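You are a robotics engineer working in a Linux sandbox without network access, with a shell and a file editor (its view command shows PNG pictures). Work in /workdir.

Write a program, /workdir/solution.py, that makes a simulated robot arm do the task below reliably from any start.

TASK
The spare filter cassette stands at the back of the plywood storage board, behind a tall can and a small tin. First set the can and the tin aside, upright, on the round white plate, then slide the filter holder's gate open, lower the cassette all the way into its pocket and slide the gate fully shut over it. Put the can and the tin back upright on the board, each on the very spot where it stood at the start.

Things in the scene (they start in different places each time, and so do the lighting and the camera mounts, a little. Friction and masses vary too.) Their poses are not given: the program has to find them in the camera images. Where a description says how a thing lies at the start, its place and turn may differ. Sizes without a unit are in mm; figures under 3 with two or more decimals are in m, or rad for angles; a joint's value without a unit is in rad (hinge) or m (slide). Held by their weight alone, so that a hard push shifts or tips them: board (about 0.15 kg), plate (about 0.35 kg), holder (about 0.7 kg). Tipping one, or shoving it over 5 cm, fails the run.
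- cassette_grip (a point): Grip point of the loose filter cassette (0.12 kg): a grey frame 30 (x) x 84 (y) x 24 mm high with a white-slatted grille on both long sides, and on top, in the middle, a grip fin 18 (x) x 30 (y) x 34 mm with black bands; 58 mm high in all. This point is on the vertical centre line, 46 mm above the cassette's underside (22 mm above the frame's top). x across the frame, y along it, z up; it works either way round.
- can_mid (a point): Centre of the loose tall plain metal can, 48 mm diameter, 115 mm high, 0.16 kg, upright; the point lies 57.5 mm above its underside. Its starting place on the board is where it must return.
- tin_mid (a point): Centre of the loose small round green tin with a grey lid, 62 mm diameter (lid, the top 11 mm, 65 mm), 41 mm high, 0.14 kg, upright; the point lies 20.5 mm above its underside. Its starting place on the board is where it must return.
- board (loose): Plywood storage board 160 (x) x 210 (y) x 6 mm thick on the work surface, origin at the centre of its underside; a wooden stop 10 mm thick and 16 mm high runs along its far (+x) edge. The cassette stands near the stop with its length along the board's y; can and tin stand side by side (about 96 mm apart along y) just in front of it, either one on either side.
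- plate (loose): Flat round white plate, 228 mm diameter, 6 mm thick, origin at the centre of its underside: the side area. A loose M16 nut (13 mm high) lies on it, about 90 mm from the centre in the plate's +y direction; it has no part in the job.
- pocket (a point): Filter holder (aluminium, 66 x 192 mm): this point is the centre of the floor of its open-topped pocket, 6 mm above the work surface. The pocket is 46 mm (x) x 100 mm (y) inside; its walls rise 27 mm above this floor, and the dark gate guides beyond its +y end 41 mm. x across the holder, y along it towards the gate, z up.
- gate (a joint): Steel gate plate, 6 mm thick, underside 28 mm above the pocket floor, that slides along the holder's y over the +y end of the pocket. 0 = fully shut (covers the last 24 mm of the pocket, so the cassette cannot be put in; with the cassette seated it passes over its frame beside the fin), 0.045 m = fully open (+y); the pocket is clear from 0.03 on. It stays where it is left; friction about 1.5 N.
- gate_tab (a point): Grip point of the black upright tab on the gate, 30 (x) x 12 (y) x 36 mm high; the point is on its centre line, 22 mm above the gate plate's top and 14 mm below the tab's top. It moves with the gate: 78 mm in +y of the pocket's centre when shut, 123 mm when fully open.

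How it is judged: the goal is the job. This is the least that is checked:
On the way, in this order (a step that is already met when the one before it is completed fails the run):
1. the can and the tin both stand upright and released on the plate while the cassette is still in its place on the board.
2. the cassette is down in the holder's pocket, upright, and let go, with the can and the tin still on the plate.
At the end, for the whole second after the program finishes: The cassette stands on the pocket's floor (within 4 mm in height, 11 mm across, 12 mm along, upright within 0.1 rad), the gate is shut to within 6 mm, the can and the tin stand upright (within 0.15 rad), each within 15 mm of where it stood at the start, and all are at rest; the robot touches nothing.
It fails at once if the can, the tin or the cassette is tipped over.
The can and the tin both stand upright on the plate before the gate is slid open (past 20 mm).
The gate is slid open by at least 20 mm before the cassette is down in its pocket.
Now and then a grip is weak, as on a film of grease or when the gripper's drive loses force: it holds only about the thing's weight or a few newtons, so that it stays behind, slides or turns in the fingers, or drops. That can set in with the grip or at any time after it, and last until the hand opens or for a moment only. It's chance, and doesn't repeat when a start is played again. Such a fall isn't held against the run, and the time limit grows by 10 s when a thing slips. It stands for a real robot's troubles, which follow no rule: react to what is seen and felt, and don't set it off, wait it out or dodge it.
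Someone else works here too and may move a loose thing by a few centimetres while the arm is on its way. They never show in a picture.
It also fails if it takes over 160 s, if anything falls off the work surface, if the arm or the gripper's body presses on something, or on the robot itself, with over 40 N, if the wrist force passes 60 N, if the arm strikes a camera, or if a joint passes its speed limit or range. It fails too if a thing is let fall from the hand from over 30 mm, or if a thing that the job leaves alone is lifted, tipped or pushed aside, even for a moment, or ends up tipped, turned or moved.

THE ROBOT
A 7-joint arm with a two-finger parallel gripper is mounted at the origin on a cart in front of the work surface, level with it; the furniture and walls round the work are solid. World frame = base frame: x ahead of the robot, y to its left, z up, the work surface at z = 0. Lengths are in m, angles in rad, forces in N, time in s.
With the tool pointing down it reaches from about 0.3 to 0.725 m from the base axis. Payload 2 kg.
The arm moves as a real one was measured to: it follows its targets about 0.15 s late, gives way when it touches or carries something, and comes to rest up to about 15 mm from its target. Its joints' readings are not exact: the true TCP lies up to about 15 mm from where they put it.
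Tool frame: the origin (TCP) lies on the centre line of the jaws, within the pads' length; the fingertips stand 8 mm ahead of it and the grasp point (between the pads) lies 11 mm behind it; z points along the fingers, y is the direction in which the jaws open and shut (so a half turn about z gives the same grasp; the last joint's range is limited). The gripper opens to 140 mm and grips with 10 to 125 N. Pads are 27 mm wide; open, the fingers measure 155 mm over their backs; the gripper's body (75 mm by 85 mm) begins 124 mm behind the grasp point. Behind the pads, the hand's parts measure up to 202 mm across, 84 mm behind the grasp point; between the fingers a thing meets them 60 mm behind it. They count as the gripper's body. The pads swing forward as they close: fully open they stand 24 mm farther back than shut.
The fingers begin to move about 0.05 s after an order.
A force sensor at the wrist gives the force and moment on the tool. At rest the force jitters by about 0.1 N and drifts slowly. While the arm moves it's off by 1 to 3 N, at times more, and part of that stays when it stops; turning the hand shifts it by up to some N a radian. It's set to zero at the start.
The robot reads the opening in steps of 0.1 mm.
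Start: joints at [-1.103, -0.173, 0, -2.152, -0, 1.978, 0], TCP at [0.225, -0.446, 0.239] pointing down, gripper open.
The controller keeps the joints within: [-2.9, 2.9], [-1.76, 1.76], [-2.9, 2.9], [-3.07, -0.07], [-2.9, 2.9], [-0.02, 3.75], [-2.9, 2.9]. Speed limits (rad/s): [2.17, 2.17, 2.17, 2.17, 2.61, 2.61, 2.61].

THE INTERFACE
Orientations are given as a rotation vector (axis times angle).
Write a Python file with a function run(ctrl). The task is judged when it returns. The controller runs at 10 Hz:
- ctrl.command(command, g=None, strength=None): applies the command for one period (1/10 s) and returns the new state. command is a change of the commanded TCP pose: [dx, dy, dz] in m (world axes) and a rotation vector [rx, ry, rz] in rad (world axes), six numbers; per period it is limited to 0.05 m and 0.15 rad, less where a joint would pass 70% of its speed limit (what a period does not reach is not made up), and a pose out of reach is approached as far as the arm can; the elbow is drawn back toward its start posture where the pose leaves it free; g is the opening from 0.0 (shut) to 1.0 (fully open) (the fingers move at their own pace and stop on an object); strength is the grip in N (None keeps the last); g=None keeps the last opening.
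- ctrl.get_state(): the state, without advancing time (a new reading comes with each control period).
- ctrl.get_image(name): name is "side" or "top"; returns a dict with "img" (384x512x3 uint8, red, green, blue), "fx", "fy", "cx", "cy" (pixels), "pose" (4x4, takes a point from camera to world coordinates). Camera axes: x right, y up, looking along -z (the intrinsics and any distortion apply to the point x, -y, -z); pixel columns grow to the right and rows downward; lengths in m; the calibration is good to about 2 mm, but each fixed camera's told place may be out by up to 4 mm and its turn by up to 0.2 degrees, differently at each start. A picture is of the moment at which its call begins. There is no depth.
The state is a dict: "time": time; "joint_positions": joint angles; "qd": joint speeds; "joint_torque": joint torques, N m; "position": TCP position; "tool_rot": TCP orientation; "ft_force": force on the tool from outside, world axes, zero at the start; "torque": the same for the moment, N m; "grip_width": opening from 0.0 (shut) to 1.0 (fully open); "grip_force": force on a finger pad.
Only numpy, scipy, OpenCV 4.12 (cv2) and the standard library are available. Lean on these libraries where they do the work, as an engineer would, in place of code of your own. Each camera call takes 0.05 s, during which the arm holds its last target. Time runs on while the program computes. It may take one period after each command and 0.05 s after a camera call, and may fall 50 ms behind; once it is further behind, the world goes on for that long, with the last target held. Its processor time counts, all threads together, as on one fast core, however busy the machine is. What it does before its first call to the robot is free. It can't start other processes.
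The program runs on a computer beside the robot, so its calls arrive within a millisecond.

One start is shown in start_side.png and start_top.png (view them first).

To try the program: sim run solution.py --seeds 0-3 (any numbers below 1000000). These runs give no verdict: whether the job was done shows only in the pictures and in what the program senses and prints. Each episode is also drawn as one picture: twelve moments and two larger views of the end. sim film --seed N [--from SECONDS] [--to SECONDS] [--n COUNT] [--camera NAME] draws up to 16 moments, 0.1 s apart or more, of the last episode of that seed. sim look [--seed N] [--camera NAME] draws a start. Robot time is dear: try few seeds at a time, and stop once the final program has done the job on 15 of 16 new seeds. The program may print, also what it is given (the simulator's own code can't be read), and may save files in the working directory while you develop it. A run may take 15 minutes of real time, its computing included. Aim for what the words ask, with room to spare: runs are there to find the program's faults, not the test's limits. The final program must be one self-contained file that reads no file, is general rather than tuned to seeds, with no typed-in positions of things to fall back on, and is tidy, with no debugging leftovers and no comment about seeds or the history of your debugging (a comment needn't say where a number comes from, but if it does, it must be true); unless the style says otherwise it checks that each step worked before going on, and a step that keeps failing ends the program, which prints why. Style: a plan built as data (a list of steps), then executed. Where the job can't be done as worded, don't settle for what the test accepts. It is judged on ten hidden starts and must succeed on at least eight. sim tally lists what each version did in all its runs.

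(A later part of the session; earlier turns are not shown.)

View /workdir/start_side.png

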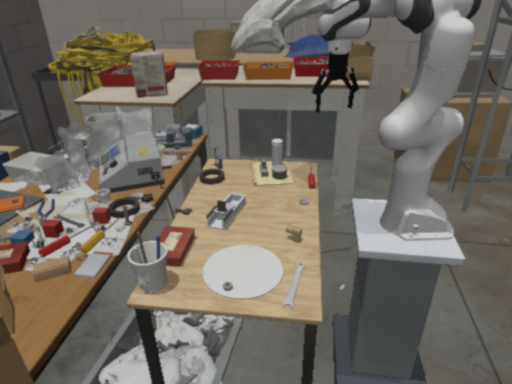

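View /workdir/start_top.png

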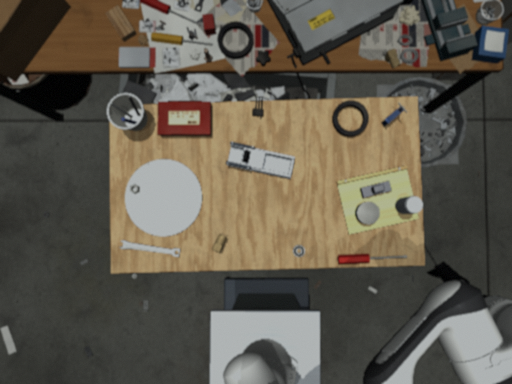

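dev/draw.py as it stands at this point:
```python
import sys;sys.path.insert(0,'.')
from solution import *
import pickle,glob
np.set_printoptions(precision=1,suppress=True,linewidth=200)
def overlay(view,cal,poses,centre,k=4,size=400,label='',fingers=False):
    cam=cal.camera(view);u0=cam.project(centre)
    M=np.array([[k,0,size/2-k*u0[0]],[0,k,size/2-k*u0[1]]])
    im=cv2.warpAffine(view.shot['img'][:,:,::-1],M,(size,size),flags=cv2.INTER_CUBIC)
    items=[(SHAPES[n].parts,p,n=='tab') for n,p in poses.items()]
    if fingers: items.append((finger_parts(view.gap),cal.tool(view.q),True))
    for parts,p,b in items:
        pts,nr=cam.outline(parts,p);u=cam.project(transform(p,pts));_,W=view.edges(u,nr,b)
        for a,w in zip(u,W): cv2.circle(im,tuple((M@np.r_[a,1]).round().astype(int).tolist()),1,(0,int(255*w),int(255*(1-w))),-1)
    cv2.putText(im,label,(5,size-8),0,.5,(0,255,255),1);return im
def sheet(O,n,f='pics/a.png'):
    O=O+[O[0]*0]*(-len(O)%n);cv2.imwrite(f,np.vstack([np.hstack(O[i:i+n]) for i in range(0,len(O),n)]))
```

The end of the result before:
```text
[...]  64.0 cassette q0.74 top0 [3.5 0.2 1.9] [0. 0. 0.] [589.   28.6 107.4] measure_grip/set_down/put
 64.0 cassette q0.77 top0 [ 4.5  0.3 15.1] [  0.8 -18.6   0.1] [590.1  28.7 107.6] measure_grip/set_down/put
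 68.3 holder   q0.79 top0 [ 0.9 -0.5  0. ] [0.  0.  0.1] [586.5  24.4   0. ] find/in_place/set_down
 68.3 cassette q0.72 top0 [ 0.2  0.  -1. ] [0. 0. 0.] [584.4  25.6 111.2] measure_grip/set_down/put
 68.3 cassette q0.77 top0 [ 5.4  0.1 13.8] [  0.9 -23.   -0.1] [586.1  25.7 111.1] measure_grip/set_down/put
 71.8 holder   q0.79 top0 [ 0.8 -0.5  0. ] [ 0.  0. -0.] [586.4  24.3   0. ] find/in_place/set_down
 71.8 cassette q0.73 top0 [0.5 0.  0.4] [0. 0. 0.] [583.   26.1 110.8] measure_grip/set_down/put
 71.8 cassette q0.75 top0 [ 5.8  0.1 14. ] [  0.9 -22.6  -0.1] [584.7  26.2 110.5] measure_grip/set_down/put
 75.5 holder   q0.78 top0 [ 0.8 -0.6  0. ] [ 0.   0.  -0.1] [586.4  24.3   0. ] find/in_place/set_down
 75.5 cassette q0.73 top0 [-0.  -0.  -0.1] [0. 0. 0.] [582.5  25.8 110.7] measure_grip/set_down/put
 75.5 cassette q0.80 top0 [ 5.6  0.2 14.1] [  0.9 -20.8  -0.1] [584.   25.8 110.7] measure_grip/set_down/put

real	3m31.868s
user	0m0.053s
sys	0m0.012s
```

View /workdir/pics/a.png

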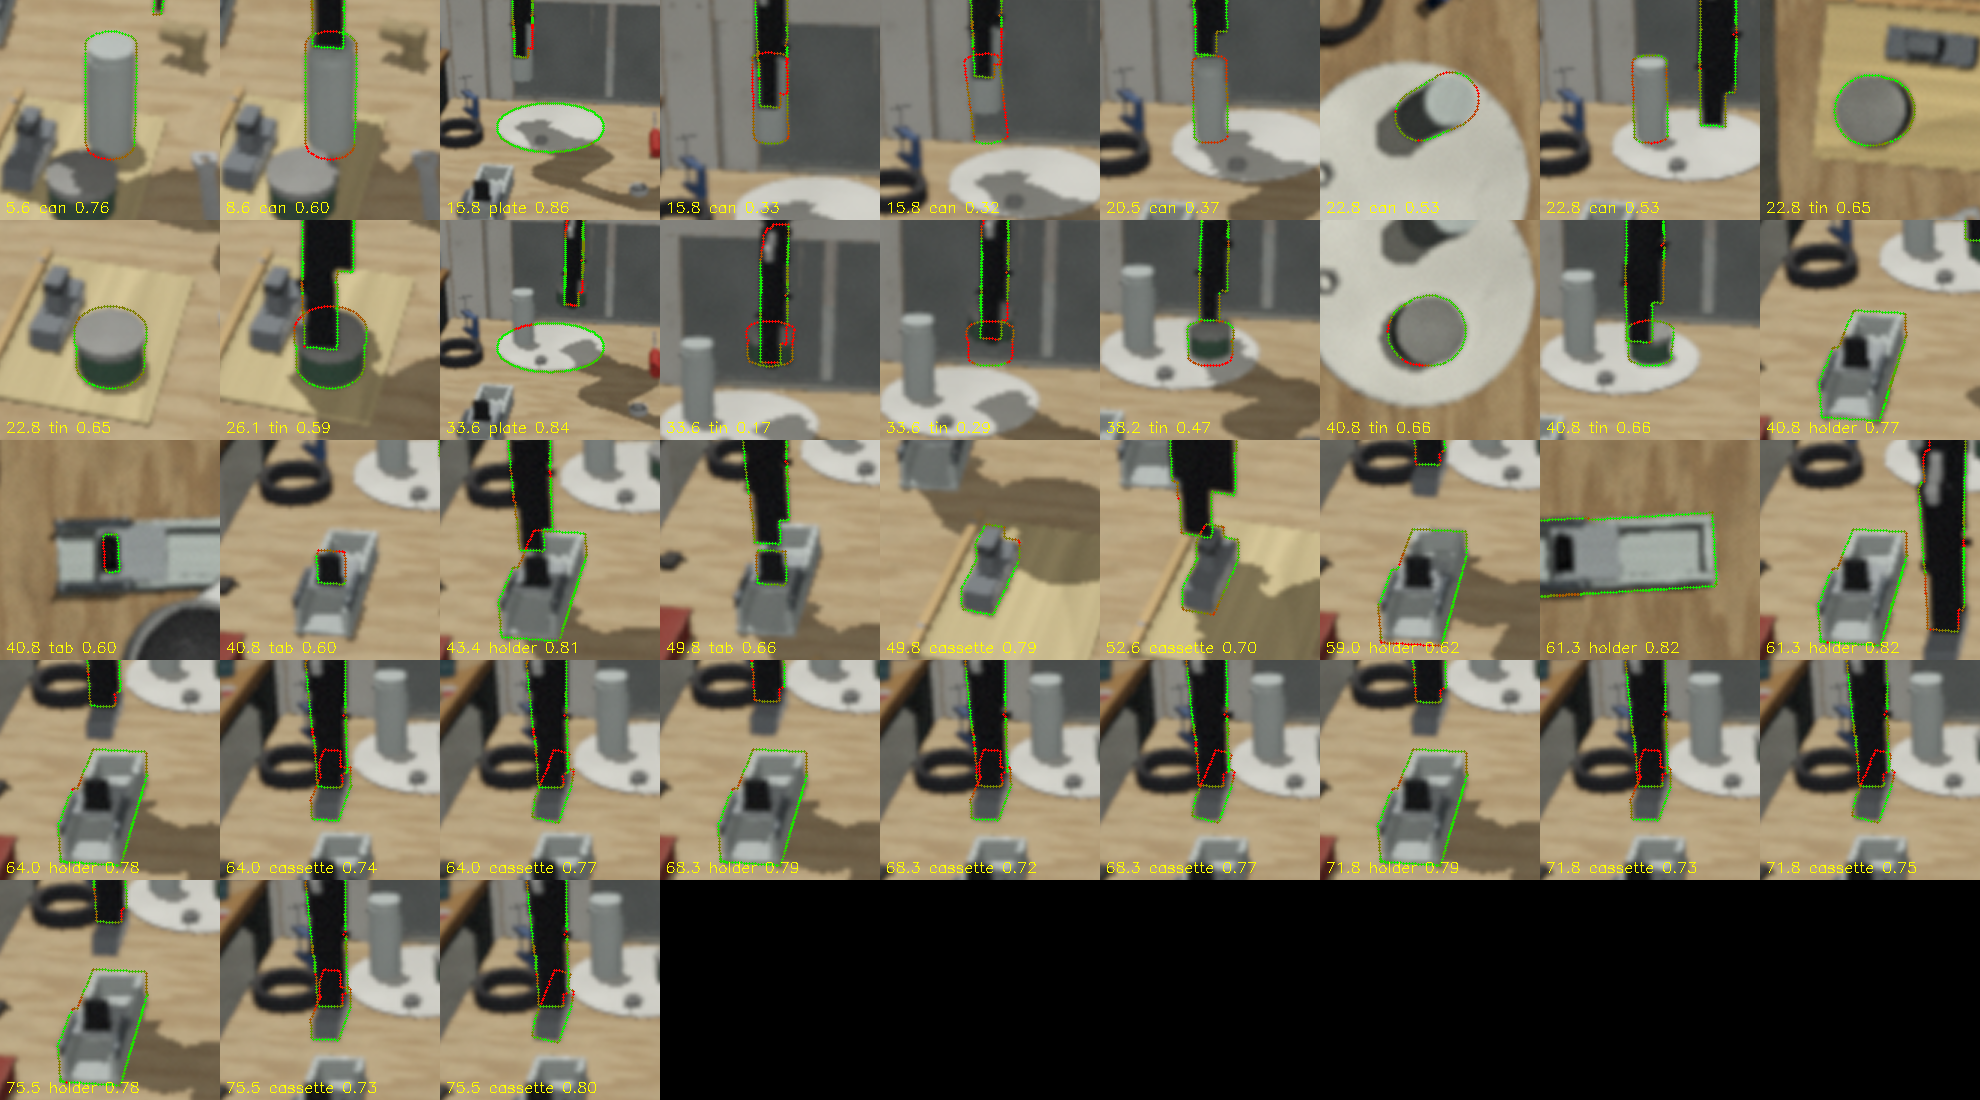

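```bash
cd /workdir; cat > dev/log.py <<'E'
import sys;sys.path.insert(0,'dev')
from draw import *
d=pickle.load(open(f'data/run_{sys.argv[1]}.pkl','rb'));t0,t1=map(float,sys.argv[2:4])
for s in d['log']:
    if t0<=s['time']<=t1:
        e=difference(s['true'],s['ref'])
        print('%.1f'%s['time'],s['true'][:3,3]*1e3,'e',e[:3]*1e3,(e[3:]*1e3).round().astype(int),'F',s['ft_force'],'T',(s['torque']*100).round().astype(int),'gap %.1f gf %.0f'%(s['grip_width']*140,s['grip_force']),s['held'] or '')
E
python3 dev/log.py 45e1fb 43 50; echo; python3 dev/log.py 45e1fb 8.5 20;  sim film --seed 1 --from 44 --to 49.5 --n 8 --camera side
```

```text
43.0 [590.2  56.2 107.4] e [2.7 1.4 1.2] [6 0 4] F [0.9 0.5 1.1] T [ -5 -11   2] gap 44.1 gf 0 
43.1 [590.4  56.4 107.5] e [2.9 1.5 1.3] [ 4 -1  4] F [-0.2  1.   0.4] T [-4  2  1] gap 44.1 gf 0 
43.2 [589.8  55.3 106.8] e [2.3 0.4 0.6] [3 1 2] F [-0.   0.7  0.2] T [-5 -3  2] gap 44.1 gf 0 
43.3 [588.5  53.6 105.5] e [ 1.  -1.2 -0.6] [2 3 0] F [-0.1  0.7  0.2] T [-8  0  1] gap 44.1 gf 0 
43.4 [588.  53. 105.] e [ 0.5 -1.8 -1.1] [0 4 0] F [0.2 0.8 0.1] T [-9 -1  1] gap 44.1 gf 0 
43.9 [587.9  54.6 104.9] e [-0.2  1.5 -0.2] [-2  0  3] F [0.6 0.7 0.2] T [-3 -2  0] gap 44.1 gf 0 
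44.0 [587.9  52.9 104.8] e [-0.1 -0.2  2.2] [-2  1  1] F [0.3 1.2 1.2] T [-2 -4  0] gap 44.1 gf 0 
44.1 [586.2  49.9 103. ] e [-1.8 -3.4  6.8] [-4  5 -4] F [ 0.4 -0.   1.5] T [-9 -5  3] gap 44.1 gf 0 
44.2 [583.6  48.9  96.8] e [-4.3 -4.8  9.4] [-4 11 -5] F [ 0.5 -0.4  1.4] T [-12  -2   1] gap 44.1 gf 0 
44.3 [582.8  51.6  86.3] e [-4.9 -2.5  8.5] [-3 12 -1] F [-0.8  0.5  0.7] T [-7 -2  1] gap 44.1 gf 0 
44.4 [583.8  55.6  74. ] e [-3.8  1.1  5. ] [0 9 5] F [0.4 1.  0.3] T [ 0 -3  2] gap 44.1 gf 0 
44.5 [585.8  57.3  64.1] e [-1.8  2.6  1.5] [2 7 6] F [ 0.7  1.2 -0.3] T [ 3 -6  1] gap 44.1 gf 0 
44.6 [587.4  55.3  59.7] e [-0.1  0.5 -0.5] [1 5 3] F [ 0.8  0.7 -0.4] T [-3 -5  1] gap 44.1 gf 0 
44.7 [588.4  52.3  59.9] e [ 0.9 -2.5 -0.2] [ 0  3 -2] F [ 0.   0.5 -0.2] T [-11  -1   0] gap 44.1 gf 0 
44.8 [588.9  51.8  60.2] e [ 1.3 -3.1  0. ] [-1  3 -2] F [ 0.1  0.2 -0.1] T [-13   1  -1] gap 44.1 gf 0 
44.9 [588.7  54.1  60.2] e [ 1.1 -0.7  0. ] [-1  3  2] F [ 0.9 -0.4 -0.1] T [-6 -2  0] gap 44.1 gf 0 
45.0 [588.4  56.8  60.1] e [ 0.9  1.9 -0. ] [-1  3  7] F [ 0.5  1.  -0.1] T [ 1 -2  0] gap 44.1 gf 0 
45.1 [588.4  56.7  60.1] e [ 0.9  1.9 -0.1] [-3  3  7] F [0.3 1.  0.1] T [ 2 -2  1] gap 44.1 gf 0 
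45.2 [588.6  53.9  60. ] e [ 1.1 -1.  -0.2] [-4  3  3] F [0.4 0.7 1.3] T [-4 -3  1] gap 44.1 gf 0 
45.3 [588.8  51.1  59.9] e [ 1.3 -3.8 -0.2] [-5  3 -1] F [0.4 0.4 0.6] T [-11  -2   0] gap 44.1 gf 0 
45.4 [588.8  51.2  59.9] e [ 1.3 -3.7 -0.2] [-6  3 -1] F [0.5 0.5 0.7] T [-10  -2   2] gap 44.1 gf 0 
45.5 [588.6  53.8  59.9] e [ 1.1 -1.  -0.2] [-6  3  3] F [0.  0.8 0.6] T [-4 -3  1] gap 44.1 gf 0 
45.6 [588.4  56.3  59.9] e [ 0.8  1.5 -0.2] [-6  3  8] F [0.6 0.7 0.6] T [ 3 -1  2] gap 34.1 gf 0 
45.7 [588.3  55.9  59.8] e [ 0.8  1.1 -0.3] [-7  3  7] F [ 0.4  0.8 -0. ] T [ 2 -1  1] gap 21.5 gf 0 
45.8 [588.5  52.9  59.7] e [ 1.  -1.9 -0.4] [-8  3  3] F [-0.1  1.2  1.2] T [55 10  1] gap 16.3 gf 1 
45.9 [588.4  52.7  59.7] e [ 0.9 -2.2 -0.5] [-5  3 -2] F [0.1 0.6 1.3] T [-16  -1  -3] gap 12.2 gf 2 
46.0 [588.4  52.9  59.8] e [ 0.9 -1.9 -0.4] [-5  3 -1] F [ 0.4 -0.5  0.7] T [-60 -13  10] gap 11.4 gf 15 
46.1 [588.5  53.   59.8] e [ 0.9 -1.8 -0.4] [-6  3 -1] F [-0.  -0.5  1.1] T [-61  -3   1] gap 11.4 gf 15 
46.2 [588.5  53.   59.8] e [ 0.9 -1.8 -0.4] [-7  3 -1] F [ 0.  -0.7  1.3] T [-56  -3  -1] gap 11.4 gf 15 
46.3 [588.5  53.   59.8] e [ 0.9 -1.8 -0.4] [-7  3  0] F [-0.1 -0.5  0.7] T [-51  -3  -1] gap 11.4 gf 15 
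46.4 [588.4  53.   59.8] e [ 0.9 -1.8 -0.4] [-7  3  0] F [ 0.3 -0.8  0.6] T [-62  -7  -2] gap 11.4 gf 15 
46.5 [588.3  53.8  59.8] e [ 0.9 -3.5 -0.4] [-8  3  1] F [ 0.1 -0.7  0.8] T [-64  -5  -1] gap 11.4 gf 15 
46.6 [588.   56.2  59.8] e [ 0.7 -3.6 -0.4] [-7  2  5] F [-0.1 -1.3  0.9] T [-64  -5  -1] gap 11.4 gf 15 
46.7 [587.7  59.4  59.8] e [ 0.4 -2.8 -0.4] [-6  2  9] F [-0.2 -0.6  0.5] T [-65  -4   0] gap 11.4 gf 15 
46.8 [587.4  62.5  59.8] e [ 0.3 -2.2 -0.4] [-6  2 10] F [ 0.5 -1.3  0.2] T [-65  -6   2] gap 11.4 gf 15 
46.9 [587.2  65.1  59.8] e [ 0.1 -2.1 -0.4] [-6  2  8] F [ 0.6 -0.5 -0. ] T [-62  -7   1] gap 11.4 gf 15 
47.0 [587.   67.2  59.8] e [ 0.  -2.4 -0.4] [-6  2  6] F [-0.1 -0.3  0.3] T [-64  -6   2] gap 11.4 gf 15 
47.1 [586.9  69.2  59.8] e [-0.1 -2.9 -0.4] [-6  2  5] F [ 0.3 -0.6  0.3] T [-67  -4   1] gap 11.4 gf 15 
47.2 [586.6  71.6  59.8] e [-0.2 -3.  -0.4] [-5  2  5] F [ 0.4 -0.8 -0.3] T [-67  -4   2] gap 11.4 gf 15 
47.3 [586.3  74.5  59.8] e [-0.4 -2.5 -0.3] [-5  2  5] F [ 0.5 -0.7  0.1] T [-67  -5   1] gap 11.4 gf 15 
47.4 [586.   77.6  59.8] e [-0.7 -1.9 -0.3] [-5  2  5] F [ 0.2 -0.8 -0. ] T [-63  -5   1] gap 11.4 gf 15 
47.5 [585.7  80.4  59.8] e [-0.9 -1.6 -0.3] [-4  1  5] F [ 0.7 -0.7  0.2] T [-61  -5   1] gap 11.4 gf 15 
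47.6 [585.4  82.5  59.8] e [-1.  -1.9 -0.3] [-4  1  5] F [ 1.2 -0.5 -1.1] T [-62  -6   1] gap 11.4 gf 15 
47.7 [585.2  84.3  59.8] e [-1.2 -2.5 -0.3] [-4  1  4] F [ 0.6 -0.9 -0.9] T [-64  -5   2] gap 11.4 gf 15 
47.8 [585.   86.5  59.9] e [-1.3 -2.8 -0.3] [-4  1  4] F [ 0.4 -0.4 -1. ] T [-64  -5   2] gap 11.4 gf 15 
47.9 [584.6  89.3  59.9] e [-1.6 -2.5 -0.3] [-4  1  4] F [ 0.6 -0.3 -1.4] T [-61  -4   2] gap 11.4 gf 15 
48.0 [584.2  92.5  59.9] e [-1.9 -1.7 -0.3] [-3  1  4] F [ 0.8 -0.3 -1.9] T [-58  -4   2] gap 11.4 gf 15 
48.1 [583.8  95.4  59.9] e [-2.2 -1.3 -0.3] [-3  1  4] F [ 1.  -0.8 -1.9] T [-54  -3   2] gap 11.4 gf 15 
48.2 [583.5  97.6  59.9] e [-2.4 -1.6 -0.2] [-3  0  3] F [ 0.5 -0.5 -2.9] T [-53  -4   2] gap 11.4 gf 15 
48.3 [583.4  99.2  59.9] e [-2.5 -2.4 -0.2] [-3  0  3] F [ 0.1 -0.4 -2.5] T [-55  -3   2] gap 11.4 gf 15 
48.4 [583.1 101.1  59.9] e [-2.7 -3.  -0.2] [-3  0  2] F [ 0.2 -0.1 -3.2] T [-53  -1   1] gap 11.4 gf 15 
48.5 [582.9 103.   60. ] e [-2.9 -1.1 -0.1] [-2  0  2] F [ 0.3  0.  -3.3] T [-44   2   2] gap 11.4 gf 15 
48.6 [583.  104.   60.2] e [-2.8 -0.1  0. ] [-2  0  2] F [ 0.5  0.1 -3.5] T [-40   6   0] gap 11.4 gf 15 
48.7 [583.8 104.4  60.8] e [-2.   0.3  0.6] [-1 -2  1] F [-0.4  0.5 -0.5] T [-9  1  2] gap 21.2 gf 0 
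48.8 [586.9 105.3  63.2] e [1.1 1.2 3.1] [ 2 -7 -2] F [1.1 0.8 0.4] T [-3 -4  1] gap 43.2 gf 0 
48.9 [588.2 105.3  64.2] e [2.4 1.2 4.1] [  3 -10  -3] F [0.6 0.6 0.4] T [-6 -3  0] gap 44.1 gf 0 
49.0 [588.4 105.   64.3] e [ 2.6  0.9 -0.9] [  3 -10  -3] F [ 0.   0.3 -0.2] T [-8  5  0] gap 44.1 gf 0 
49.1 [591.6 105.4  67.3] e [  5.8   1.3 -10.1] [  3 -16  -3] F [ 0.2 -0.  -0.3] T [-8  9  0] gap 44.1 gf 0 
49.2 [596.8 106.   77.4] e [ 11.    1.9 -14.5] [  4 -27  -3] F [ 1.2 -0.4 -0.9] T [-6 -2  1] gap 44.1 gf 0 
49.3 [598.5 105.6  93.3] e [ 12.7   1.5 -10.7] [  3 -31  -4] F [1.9 0.2 0.6] T [-6 -2  1] gap 44.1 gf 0 
49.4 [596.6 104.5 106.4] e [10.8  0.4 -2.7] [  1 -30  -4] F [0.9 0.8 1.7] T [-3 -9  1] gap 44.1 gf 0 
49.5 [589.5 102.9 111.4] e [ 3.7 -1.2  2.3] [ -3 -13  -4] F [-0.2  0.3  0.9] T [-7  7  1] gap 44.1 gf 0 
49.6 [584.4 102.4 110.6] e [-1.4 -1.7  1.4] [-6  0 -4] F [-0.1  1.   0.7] T [-5  5  1] gap 44.1 gf 0 
49.7 [582.  102.4 108.6] e [-3.8 -1.7 -0.6] [-6  4 -3] F [-0.6  0.3 -0.1] T [-4  1  1] gap 44.1 gf 0 
49.8 [581.6 102.5 108.3] e [-4.2 -1.5 -0.9] [-6  5 -3] F [0.2 0.3 0.9] T [-4 -4  1] gap 44.1 gf 0 

8.5 [410.4 265.9 149.1] e [-2.  -1.  -0.3] [-1  1  6] F [ 0.6  0.8 -0. ] T [-2 -3  1] gap 86.0 gf 0 
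8.6 [410.4 266.6 149.5] e [-1.9 -0.3  0.1] [0 0 7] F [-0.1  1.3 -0.1] T [-3 -2  2] gap 86.0 gf 0 
8.8 [411.7 265.2 150. ] e [ 1.2 -0.2  0.9] [ 2 -1 -2] F [ 0.2  0.6 -0. ] T [-7 -4  1] gap 86.0 gf 0 
8.9 [411.4 265.5 149.9] e [0.9 0.  2.3] [ 2 -1 -1] F [0.3 0.6 0.5] T [-5 -6  1] gap 86.0 gf 0 
9.0 [409.2 265.6 147.9] e [-1.5  0.1  4.7] [0 3 2] F [0.2 0.5 0.5] T [-3 -3  1] gap 86.0 gf 0 
9.1 [406.9 265.4 142.6] e [-4.  -0.2  5.9] [-2  8  5] F [-0.2  0.4  0.5] T [-4  0  1] gap 86.0 gf 0 
9.2 [407.  265.3 134.4] e [-4.1 -0.5  6. ] [0 9 6] F [0.6 1.1 1.1] T [-3 -2  1] gap 86.0 gf 0 
9.3 [408.7 265.4 124.6] e [-2.5 -0.5  5.4] [3 8 5] F [0.9 1.2 0.4] T [-7 -6  1] gap 86.0 gf 0 
9.4 [410.2 266.1 114.4] e [-1.2 -0.   5.2] [5 9 5] F [ 0.1  0.9 -0.7] T [-7 -8  1] gap 86.0 gf 0 
9.5 [410.5 267.2 104.9] e [-1.2  0.9  5.5] [ 6 10  7] F [ 0.3  0.8 -0.4] T [-6 -8  1] gap 86.0 gf 0 
9.6 [410.1 267.9  96.2] e [-1.8  1.4  6.1] [ 5 10  9] F [0.1 1.4 0.5] T [-4 -4  1] gap 86.0 gf 0 
9.7 [409.8 267.9  88.1] e [-2.3  1.2  6.3] [3 9 8] F [0.5 0.8 0.6] T [-4 -2  1] gap 86.0 gf 0 
9.8 [410.3 267.2  80.8] e [-1.9  0.4  5.5] [2 7 6] F [0.1 0.2 1.2] T [-5 -3  1] gap 86.0 gf 0 
9.9 [411.4 266.5  74.7] e [-0.9 -0.3  3.7] [3 6 5] F [ 0.1  0.4 -0.4] T [-7 -4  1] gap 86.0 gf 0 
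10.0 [412.4 266.7  70.9] e [-0.  -0.2  1.5] [4 5 4] F [ 0.8  0.8 -0.5] T [-6 -6  1] gap 86.0 gf 0 
10.1 [412.5 267.5  69.5] e [0.1 0.6 0.1] [5 5 4] F [ 0.7  0.7 -0.3] T [-6 -5  1] gap 86.0 gf 0 
10.2 [412.1 268.4  69.6] e [-0.3  1.5  0.1] [4 4 4] F [0.7 0.7 0.7] T [-5 -3  1] gap 86.0 gf 0 
10.3 [411.9 268.7  69.6] e [-0.5  1.8  0.1] [4 4 4] F [0.5 0.7 0.1] T [-4 -3  1] gap 86.0 gf 0 
10.4 [412.3 268.   69.5] e [-0.   1.1  0.1] [3 4 3] F [ 0.5  0.9 -0.1] T [-6 -2  0] gap 86.0 gf 0 
10.5 [413.  267.   69.5] e [0.6 0.1 0.1] [3 3 1] F [0.7 0.7 0.1] T [-5 -5  2] gap 76.0 gf 0 
10.6 [413.2 266.7  69.5] e [ 0.8 -0.2  0.1] [3 3 1] F [ 0.7  0.6 -0. ] T [-7 -5  1] gap 57.5 gf 0 
10.7 [412.8 267.3  69.5] e [0.4 0.4 0.1] [3 3 2] F [0.3 0.6 0.4] T [-6 -4  2] gap 52.2 gf 0 
10.8 [412.3 268.1  69.5] e [-0.1  1.2  0.1] [2 3 4] F [-0.1 -0.1  2.9] T [-58   3   4] gap 48.3 gf 5 
10.9 [413.  268.3  70.1] e [0.6 1.4 0.6] [3 1 4] F [ 1.   1.4 -0. ] T [ 14 -15   0] gap 46.8 gf 40 
11.0 [413.1 268.   69.9] e [0.7 1.1 0.5] [3 1 3] F [-0.   0.8  0.6] T [16  9  0] gap 46.8 gf 40 
11.1 [413.3 267.8  69.9] e [0.9 0.9 0.5] [3 1 2] F [0.1 1.3 0.9] T [16 10  1] gap 46.8 gf 40 
11.2 [413.2 267.8  69.9] e [0.9 0.9 0.5] [3 1 2] F [0.4 1.  1. ] T [0 6 1] gap 46.8 gf 40 
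11.3 [413.2 267.8  69.9] e [0.9 0.9 0.5] [2 1 2] F [0.2 1.  0.9] T [-2  5  1] gap 46.8 gf 40 can
11.4 [413.3 267.8  69.9] e [ 0.9  0.9 -3.4] [3 1 2] F [ 0.4  0.9 -0.2] T [0 7 2] gap 46.8 gf 40 can
11.5 [413.9 268.1  71. ] e [  1.6   1.2 -11. ] [ 4 -1  2] F [-0.1  0.3 -3. ] T [-11   6   1] gap 46.8 gf 40 can
11.6 [417.4 270.   76.5] e [  5.1   3.  -14.1] [  9 -11   2] F [-0.6  1.  -2.6] T [-7 -3  1] gap 46.8 gf 40 can
11.7 [420.  271.3  85.6] e [ 7.6  4.4 -8.8] [ 13 -19   2] F [ 0.2  0.8 -2.7] T [-4 -7  2] gap 46.8 gf 40 can
11.8 [418.7 270.3  95.2] e [ 6.3  3.4 -3.4] [ 11 -18   2] F [ 0.7  1.3 -1.7] T [-6 -1  2] gap 46.8 gf 40 can
11.9 [415.7 268.2 104.9] e [ 3.4  1.3 -4.5] [  5 -13   3] F [-0.2  1.2 -0.8] T [-10   5   1] gap 46.8 gf 40 can
12.0 [414.3 266.9 115.8] e [ 1.9 -0.  -8.3] [  3 -11   2] F [ 1.  -0.6 -2.9] T [-12   9   2] gap 46.8 gf 40 can
12.1 [416.3 267.6 128.9] e [  3.9   0.7 -11.3] [  5 -16   2] F [ 1.7  1.7 -3.7] T [-7  3  1] gap 46.8 gf 40 can
12.2 [418.7 268.4 143.7] e [  6.4   1.5 -11.2] [  7 -21   1] F [ 0.4  1.6 -0.7] T [-6 -2  1] gap 46.8 gf 40 can
12.3 [419.3 268.3 157.1] e [ 6.9  1.4 -8.6] [  6 -22   0] F [ 1.5  1.  -0.2] T [-3 -7  1] gap 46.8 gf 40 can
12.4 [416.3 266.4 165.7] e [ 3.9 -0.5 -4.2] [  1 -14   0] F [0.7 0.3 0.2] T [-4  0  1] gap 46.8 gf 40 can
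12.5 [412.8 263.9 168.3] e [-0.1 -0.9 -1.6] [-5 -5  0] F [-0.7  1.2 -0.6] T [-4 11  2] gap 46.8 gf 40 can
12.6 [413.  260.8 168.1] e [-1.7  2.  -1.8] [-6 -1 -6] F [-0.5  1.7 -1.3] T [2 9 2] gap 46.8 gf 40 can
12.7 [416.4 255.  168.1] e [-1.1  6.1 -1.8] [ -5   0 -13] F [-0.4  1.6 -0.1] T [10 -1  1] gap 46.8 gf 40 can
12.8 [420.9 244.9 167. ] e [-0.3  9.2 -2.9] [ -3   4 -17] F [ 0.5  1.6 -1.3] T [10 -3  1] gap 46.8 gf 40 can
12.9 [425.8 229.9 165.2] e [-0.  10.5 -4.7] [ -2   9 -21] F [ 2.2  2.  -1.6] T [ 4 -3  2] gap 46.8 gf 40 can
13.0 [431.6 211.5 164.3] e [ 0.4 11.2 -5.6] [  0  13 -24] F [ 0.1  0.1 -0.8] T [ 1 -6  1] gap 46.8 gf 40 can
13.1 [438.2 190.3 164.4] e [ 0.7 11.7 -5.5] [  2  13 -26] F [-0.4  2.3 -1.4] T [ 0 -6  1] gap 46.8 gf 40 can
13.2 [444.9 166.8 164.9] e [ 0.7 12.  -5. ] [  2  13 -27] F [ 0.2  1.4 -0.5] T [ 0 -6  2] gap 46.8 gf 40 can
13.3 [451.9 141.2 165.2] e [ 0.4 12.2 -4.7] [  3  12 -28] F [ 1.2  2.5 -1.2] T [-3 -5  1] gap 46.8 gf 40 can
13.4 [458.9 113.9 165.3] e [-0.3 12.3 -4.6] [  4  12 -29] F [ 0.7  0.5 -1.8] T [ -2 -13   1] gap 46.8 gf 40 can
13.5 [464.8  84.9 165. ] e [-2.6 12.1 -4.9] [  5  12 -30] F [-0.5  1.1 -1.9] T [-6 -7  2] gap 46.8 gf 40 can
13.6 [469.9  55.3 165.5] e [-6.  12.3 -4.4] [  7  11 -30] F [ 0.  -0.4 -2.6] T [-10  -4   2] gap 46.8 gf 40 can
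13.7 [475.8  25.6 167.9] e [-8.7 13.1 -2. ] [ 11   5 -31] F [-0.2 -0.  -3.4] T [-12   2   1] gap 46.8 gf 40 can
13.8 [483.   -4.5 170.2] e [-10.4  14.    0.3] [ 14  -2 -30] F [ 0.5 -1.  -1.8] T [-9  4  0] gap 46.8 gf 40 can
13.9 [490.9 -35.8 171.2] e [-11.3  13.8   1.3] [ 11  -6 -29] F [ 1.1  0.4 -1.2] T [-9  4  3] gap 46.8 gf 40 can
14.0 [499.3 -68.1 171. ] e [-11.6  12.4   1.1] [  3  -9 -26] F [ 0.   0.  -1.6] T [-7  4  2] gap 46.8 gf 40 can
14.1 [ 508.  -100.9  170.5] e [-11.6  10.1   0.6] [ -8 -11 -24] F [ 0.1  0.8 -1. ] T [-12   5   0] gap 46.8 gf 40 can
14.2 [ 517.3 -131.9  170.2] e [-10.8   8.9   0.3] [-15 -15 -22] F [0.9 0.2 0.4] T [-7  4  2] gap 46.8 gf 40 can
14.3 [ 527.  -161.4  169.9] e [-9.3  8.2  0. ] [-19 -20 -22] F [ 0.6  0.5 -1.4] T [-5  8  1] gap 46.8 gf 40 can
14.4 [ 536.4 -189.9  169.7] e [-7.6  7.1 -0.2] [-23 -27 -21] F [ 0.6  1.  -0.6] T [-6  4  2] gap 46.8 gf 40 can
14.5 [ 544.1 -216.5  169.5] e [-7.3  6.3 -0.4] [-25 -28 -21] F [-0.5  2.1 -3.7] T [-6  7  1] gap 46.8 gf 40 can
14.6 [ 550.7 -241.1  169.4] e [-7.3  5.5 -0.5] [-27 -27 -20] F [ 1.1  1.2 -2.5] T [-4  7  1] gap 46.8 gf 40 can
14.7 [ 556.7 -264.1  169.4] e [-7.6  4.2 -0.5] [-29 -25 -20] F [ 1.4  0.3 -1.9] T [-5  7  1] gap 46.8 gf 40 can
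14.8 [ 561.9 -284.8  169.3] e [-7.7  2.7 -0.6] [-31 -22 -20] F [ 1.  -0.1 -1.7] T [-8  7  1] gap 46.8 gf 40 can
14.9 [ 566.8 -302.2  169. ] e [-7.5  1.6 -0.9] [-32 -19 -19] F [ 0.7 -0.6 -1.5] T [-8  6  1] gap 46.8 gf 40 can
15.0 [ 571.3 -316.2  168.5] e [-6.7  0.7 -1.4] [-32 -16 -17] F [ 1.1 -0.6 -0.7] T [-6  3  1] gap 46.8 gf 40 can
15.1 [ 575.  -327.3  167.9] e [-5.8 -0.5 -2. ] [-32 -13 -16] F [ 0.1 -0.9 -1.2] T [-7  2  1] gap 46.8 gf 40 can
15.2 [ 577.7 -334.9  167.5] e [-4.8 -2.1 -2.4] [-31 -10 -15] F [ 0.1 -0.8 -2.9] T [-18   4   0] gap 46.8 gf 40 can
15.3 [ 580.1 -335.4  168.1] e [-3.  -0.5 -1.8] [-18  -3  -9] F [-0.5  0.7 -2.5] T [-9  8  1] gap 46.8 gf 40 can
15.4 [ 583.7 -332.9  169.6] e [ 0.6  2.  -0.3] [-7  1 -3] F [ 1.2  0.8 -1.3] T [-3 -3  1] gap 46.8 gf 40 can
15.5 [ 586.  -332.3  170.1] e [2.9 2.6 0.2] [-3 -1 -1] F [ 1.4  0.7 -1.6] T [ -6 -16   1] gap 46.8 gf 40 can
15.6 [ 585.3 -333.6  169.7] e [ 2.2  1.4 -0.2] [ 0 -2 -4] F [-0.1  0.6 -2. ] T [-4  3  0] gap 46.8 gf 40 can
15.7 [ 584.  -335.6  169.2] e [ 0.9 -0.6 -0.7] [ 3 -3 -8] F [-0.1 -0.3 -2.1] T [-17   5   2] gap 46.8 gf 40 can
15.8 [ 583.9 -335.5  168.6] e [ 0.8 -0.5 -1.3] [ 7 -4 -9] F [ 0.   0.3 -2.2] T [-17   8   0] gap 46.8 gf 40 can
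16.0 [ 586.3 -330.6  167.6] e [ 3.2  4.3 -2.3] [11 -4  0] F [ 0.5  0.4 -1.5] T [-4  0  1] gap 46.8 gf 40 can
16.1 [ 586.3 -330.4  167.4] e [ 3.2  4.6 -1.1] [ 9 -3  4] F [ 0.3  0.7 -1.6] T [-4 -1  1] gap 46.8 gf 40 can
16.2 [ 584.7 -332.3  166.7] e [1.5 2.7 2.4] [7 0 4] F [-0.1  1.2 -1.1] T [-7 -5  1] gap 46.8 gf 40 can
16.3 [ 580.7 -334.2  163.8] e [-2.5  0.7  5.8] [10  6  1] F [ 0.4  1.  -0.9] T [-20  -2   1] gap 46.8 gf 40 can
16.4 [ 576.8 -333.2  157.2] e [-6.3  1.7  7.2] [17 13 -1] F [-0.3  0.6 -0.8] T [-15   9   2] gap 46.8 gf 40 can
16.5 [ 577.6 -331.1  147.2] e [-5.6  3.9  6.3] [19 14  2] F [-0.5  0.2 -1.6] T [-12   4   1] gap 46.8 gf 40 can
16.6 [ 581.1 -329.5  135.3] e [-2.   5.4  4.3] [16 10  8] F [ 0.3  1.1 -2.3] T [-6 -5  1] gap 46.8 gf 40 can
16.7 [ 583.8 -330.2  124. ] e [0.6 4.7 3.1] [10  7 12] F [ 0.9  1.5 -2.4] T [ -3 -10   1] gap 46.8 gf 40 can
16.8 [ 583.3 -333.1  115. ] e [0.2 1.8 4.1] [ 7  7 10] F [ 0.6  1.1 -2.1] T [-7 -7  2] gap 46.8 gf 40 can
16.9 [ 581.  -336.1  108.1] e [-2.1 -1.1  6.3] [8 8 5] F [ 0.7  0.1 -1.9] T [-17   2   0] gap 46.8 gf 40 can
17.0 [ 579.6 -336.4  101.5] e [-3.5 -1.5  7.7] [10  8  2] F [-0.   0.1 -0.9] T [-19   5   1] gap 46.8 gf 40 can
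17.1 [ 580.5 -333.7   94.1] e [-2.6  1.2  6.6] [12  6  4] F [-0.2  0.9 -1.8] T [-11   4   2] gap 46.8 gf 40 can
17.2 [ 582.6 -330.6   86.7] e [-0.5  4.3  3.3] [10  5  7] F [ 0.4  1.5 -3. ] T [-3 -2  3] gap 46.8 gf 40 can
17.3 [ 584.1 -330.4   81.8] e [ 0.9  4.5 -0.1] [7 5 8] F [ 0.9  1.2 -2.7] T [ 1 -8  1] gap 46.8 gf 40 can
17.4 [ 583.4 -333.6   80.7] e [ 0.2  1.4 -1.2] [3 5 6] F [ 0.3  0.7 -2. ] T [0 1 1] gap 46.8 gf 40 can
17.5 [ 581.9 -337.6   81.2] e [-1.2 -2.7 -0.7] [3 3 0] F [ 0.3  0.4 -2.1] T [-15   6   1] gap 46.8 gf 40 can
17.6 [ 581.7 -338.9   81.5] e [-1.4 -3.9 -0.4] [ 4  2 -1] F [-0.1 -0.  -1.4] T [-21   7   1] gap 46.8 gf 40 can
17.7 [ 583.3 -336.    81.3] e [ 0.2 -1.1 -0.6] [6 1 3] F [ 0.4  1.3 -2.3] T [-11   4   2] gap 46.8 gf 40 can
17.8 [ 585.4 -332.1   81. ] e [ 2.3  2.8 -0.9] [6 1 7] F [ 0.4  1.3 -1.8] T [ 0 -4  1] gap 46.8 gf 40 can
17.9 [ 585.8 -331.3   80.9] e [ 2.6  3.7 -1. ] [5 3 7] F [ 1.1  1.8 -1.8] T [ 4 -6  2] gap 46.8 gf 40 can
18.0 [ 584.  -334.3   80.9] e [ 0.9  0.6 -1. ] [2 4 4] F [ 0.5  1.2 -1.4] T [-4 -3  1] gap 46.8 gf 40 can
18.1 [ 581.7 -338.3   80.9] e [-1.5 -3.3 -1. ] [ 2  5 -1] F [ 0.8  0.2 -1.6] T [-16   6   0] gap 46.8 gf 40 can
18.2 [ 581.2 -339.1   80.8] e [-2.  -4.1 -1.1] [ 3  4 -3] F [ 0.2 -0.2 -1.3] T [-20   8   0] gap 46.8 gf 40 can
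18.3 [ 583.2 -335.8   80.6] e [ 0.1 -0.9 -1.3] [6 2 1] F [ 0.5  0.9 -1.7] T [-11   2   0] gap 46.8 gf 40 can
18.4 [ 585.6 -331.8   80.5] e [2.5 3.1 0.7] [6 1 6] F [ 1.4  1.  -1.9] T [ 2 -5  1] gap 46.8 gf 40 can
18.5 [ 585.9 -331.2   80.4] e [2.8 3.7 2.7] [5 3 6] F [ 0.2  1.4 -1.2] T [ 2 -6  1] gap 46.8 gf 40 can
18.6 [ 583.9 -334.3   79.7] e [0.7 0.7 4.1] [2 4 3] F [ 0.2  1.1 -1.3] T [-5 -3  2] gap 46.8 gf 40 can
18.7 [ 580.7 -337.9   77.5] e [-2.4 -2.9  4.1] [ 2  4 -3] F [ 0.3 -0.2 -1.2] T [-17   4   0] gap 46.8 gf 40 can
18.8 [ 579.2 -337.9   74.5] e [-3.9 -3.   3.1] [ 3  4 -5] F [-0.1 -0.1 -1.7] T [-20  10   1] gap 46.8 gf 40 can
18.9 [ 580.8 -334.1   71.7] e [-2.3  0.8  2.4] [5 2 0] F [ 0.1  0.  -1.1] T [-8  4  1] gap 46.8 gf 40 can
19.0 [ 583.6 -331.3   70.6] e [0.5 3.6 3.5] [3 0 6] F [0.4 1.  0.1] T [-13   6   2] gap 46.8 gf 40 can
19.1 [ 584.  -331.3   70.6] e [0.8 3.6 5.6] [1 0 6] F [0.4 2.2 1.7] T [36  2  1] gap 46.8 gf 40 can
19.2 [ 583.2 -333.1   70. ] e [-0.7 -1.8 -0.6] [ 0  0 -3] F [0.  0.5 0.3] T [-6  0  1] gap 56.7 gf 0 
19.3 [ 582.8 -334.2   69.7] e [-1.2 -2.9 -0.9] [ 0 -1 -5] F [-0.  -0.2 -0.3] T [-17   6   1] gap 81.6 gf 0 
19.4 [ 585.5 -332.1   70.8] e [ 1.5 -0.8  0.2] [ 0 -4  0] F [ 0.9 -0.1  0. ] T [-7  0  1] gap 86.0 gf 0 
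19.5 [ 587.7 -329.6   71.4] e [3.7 1.8 0.8] [ 1 -5  5] F [0.4 1.3 0.4] T [ 0 -2  1] gap 86.0 gf 0 
19.6 [ 588.5 -330.1   72.4] e [ 4.6  1.3 -2.8] [-2 -7  6] F [ 0.1  1.  -0.2] T [0 3 1] gap 86.0 gf 0 
19.7 [ 590.2 -334.    77.9] e [ 6.3 -2.7 -9.1] [ -8 -14   4] F [-0.7 -0.3 -0.8] T [-5  8  2] gap 86.0 gf 0 
19.8 [ 593.1 -337.5   91. ] e [  9.1  -6.2 -12.3] [-13 -24   2] F [ 1.8 -1.1 -0.9] T [-13   6   0] gap 86.0 gf 0 
19.9 [ 594.6 -337.   109.8] e [ 10.7  -5.7 -11.1] [-13 -29   3] F [ 0.1  0.9 -0.2] T [-6  5  1] gap 86.0 gf 0 
20.0 [ 594.5 -335.   129.6] e [10.6 -3.7 -7.5] [-11 -30   5] F [0.  0.8 0.9] T [-2  5  3] gap 86.0 gf 0 
picture: /workdir/pics/part_0_1.png
```

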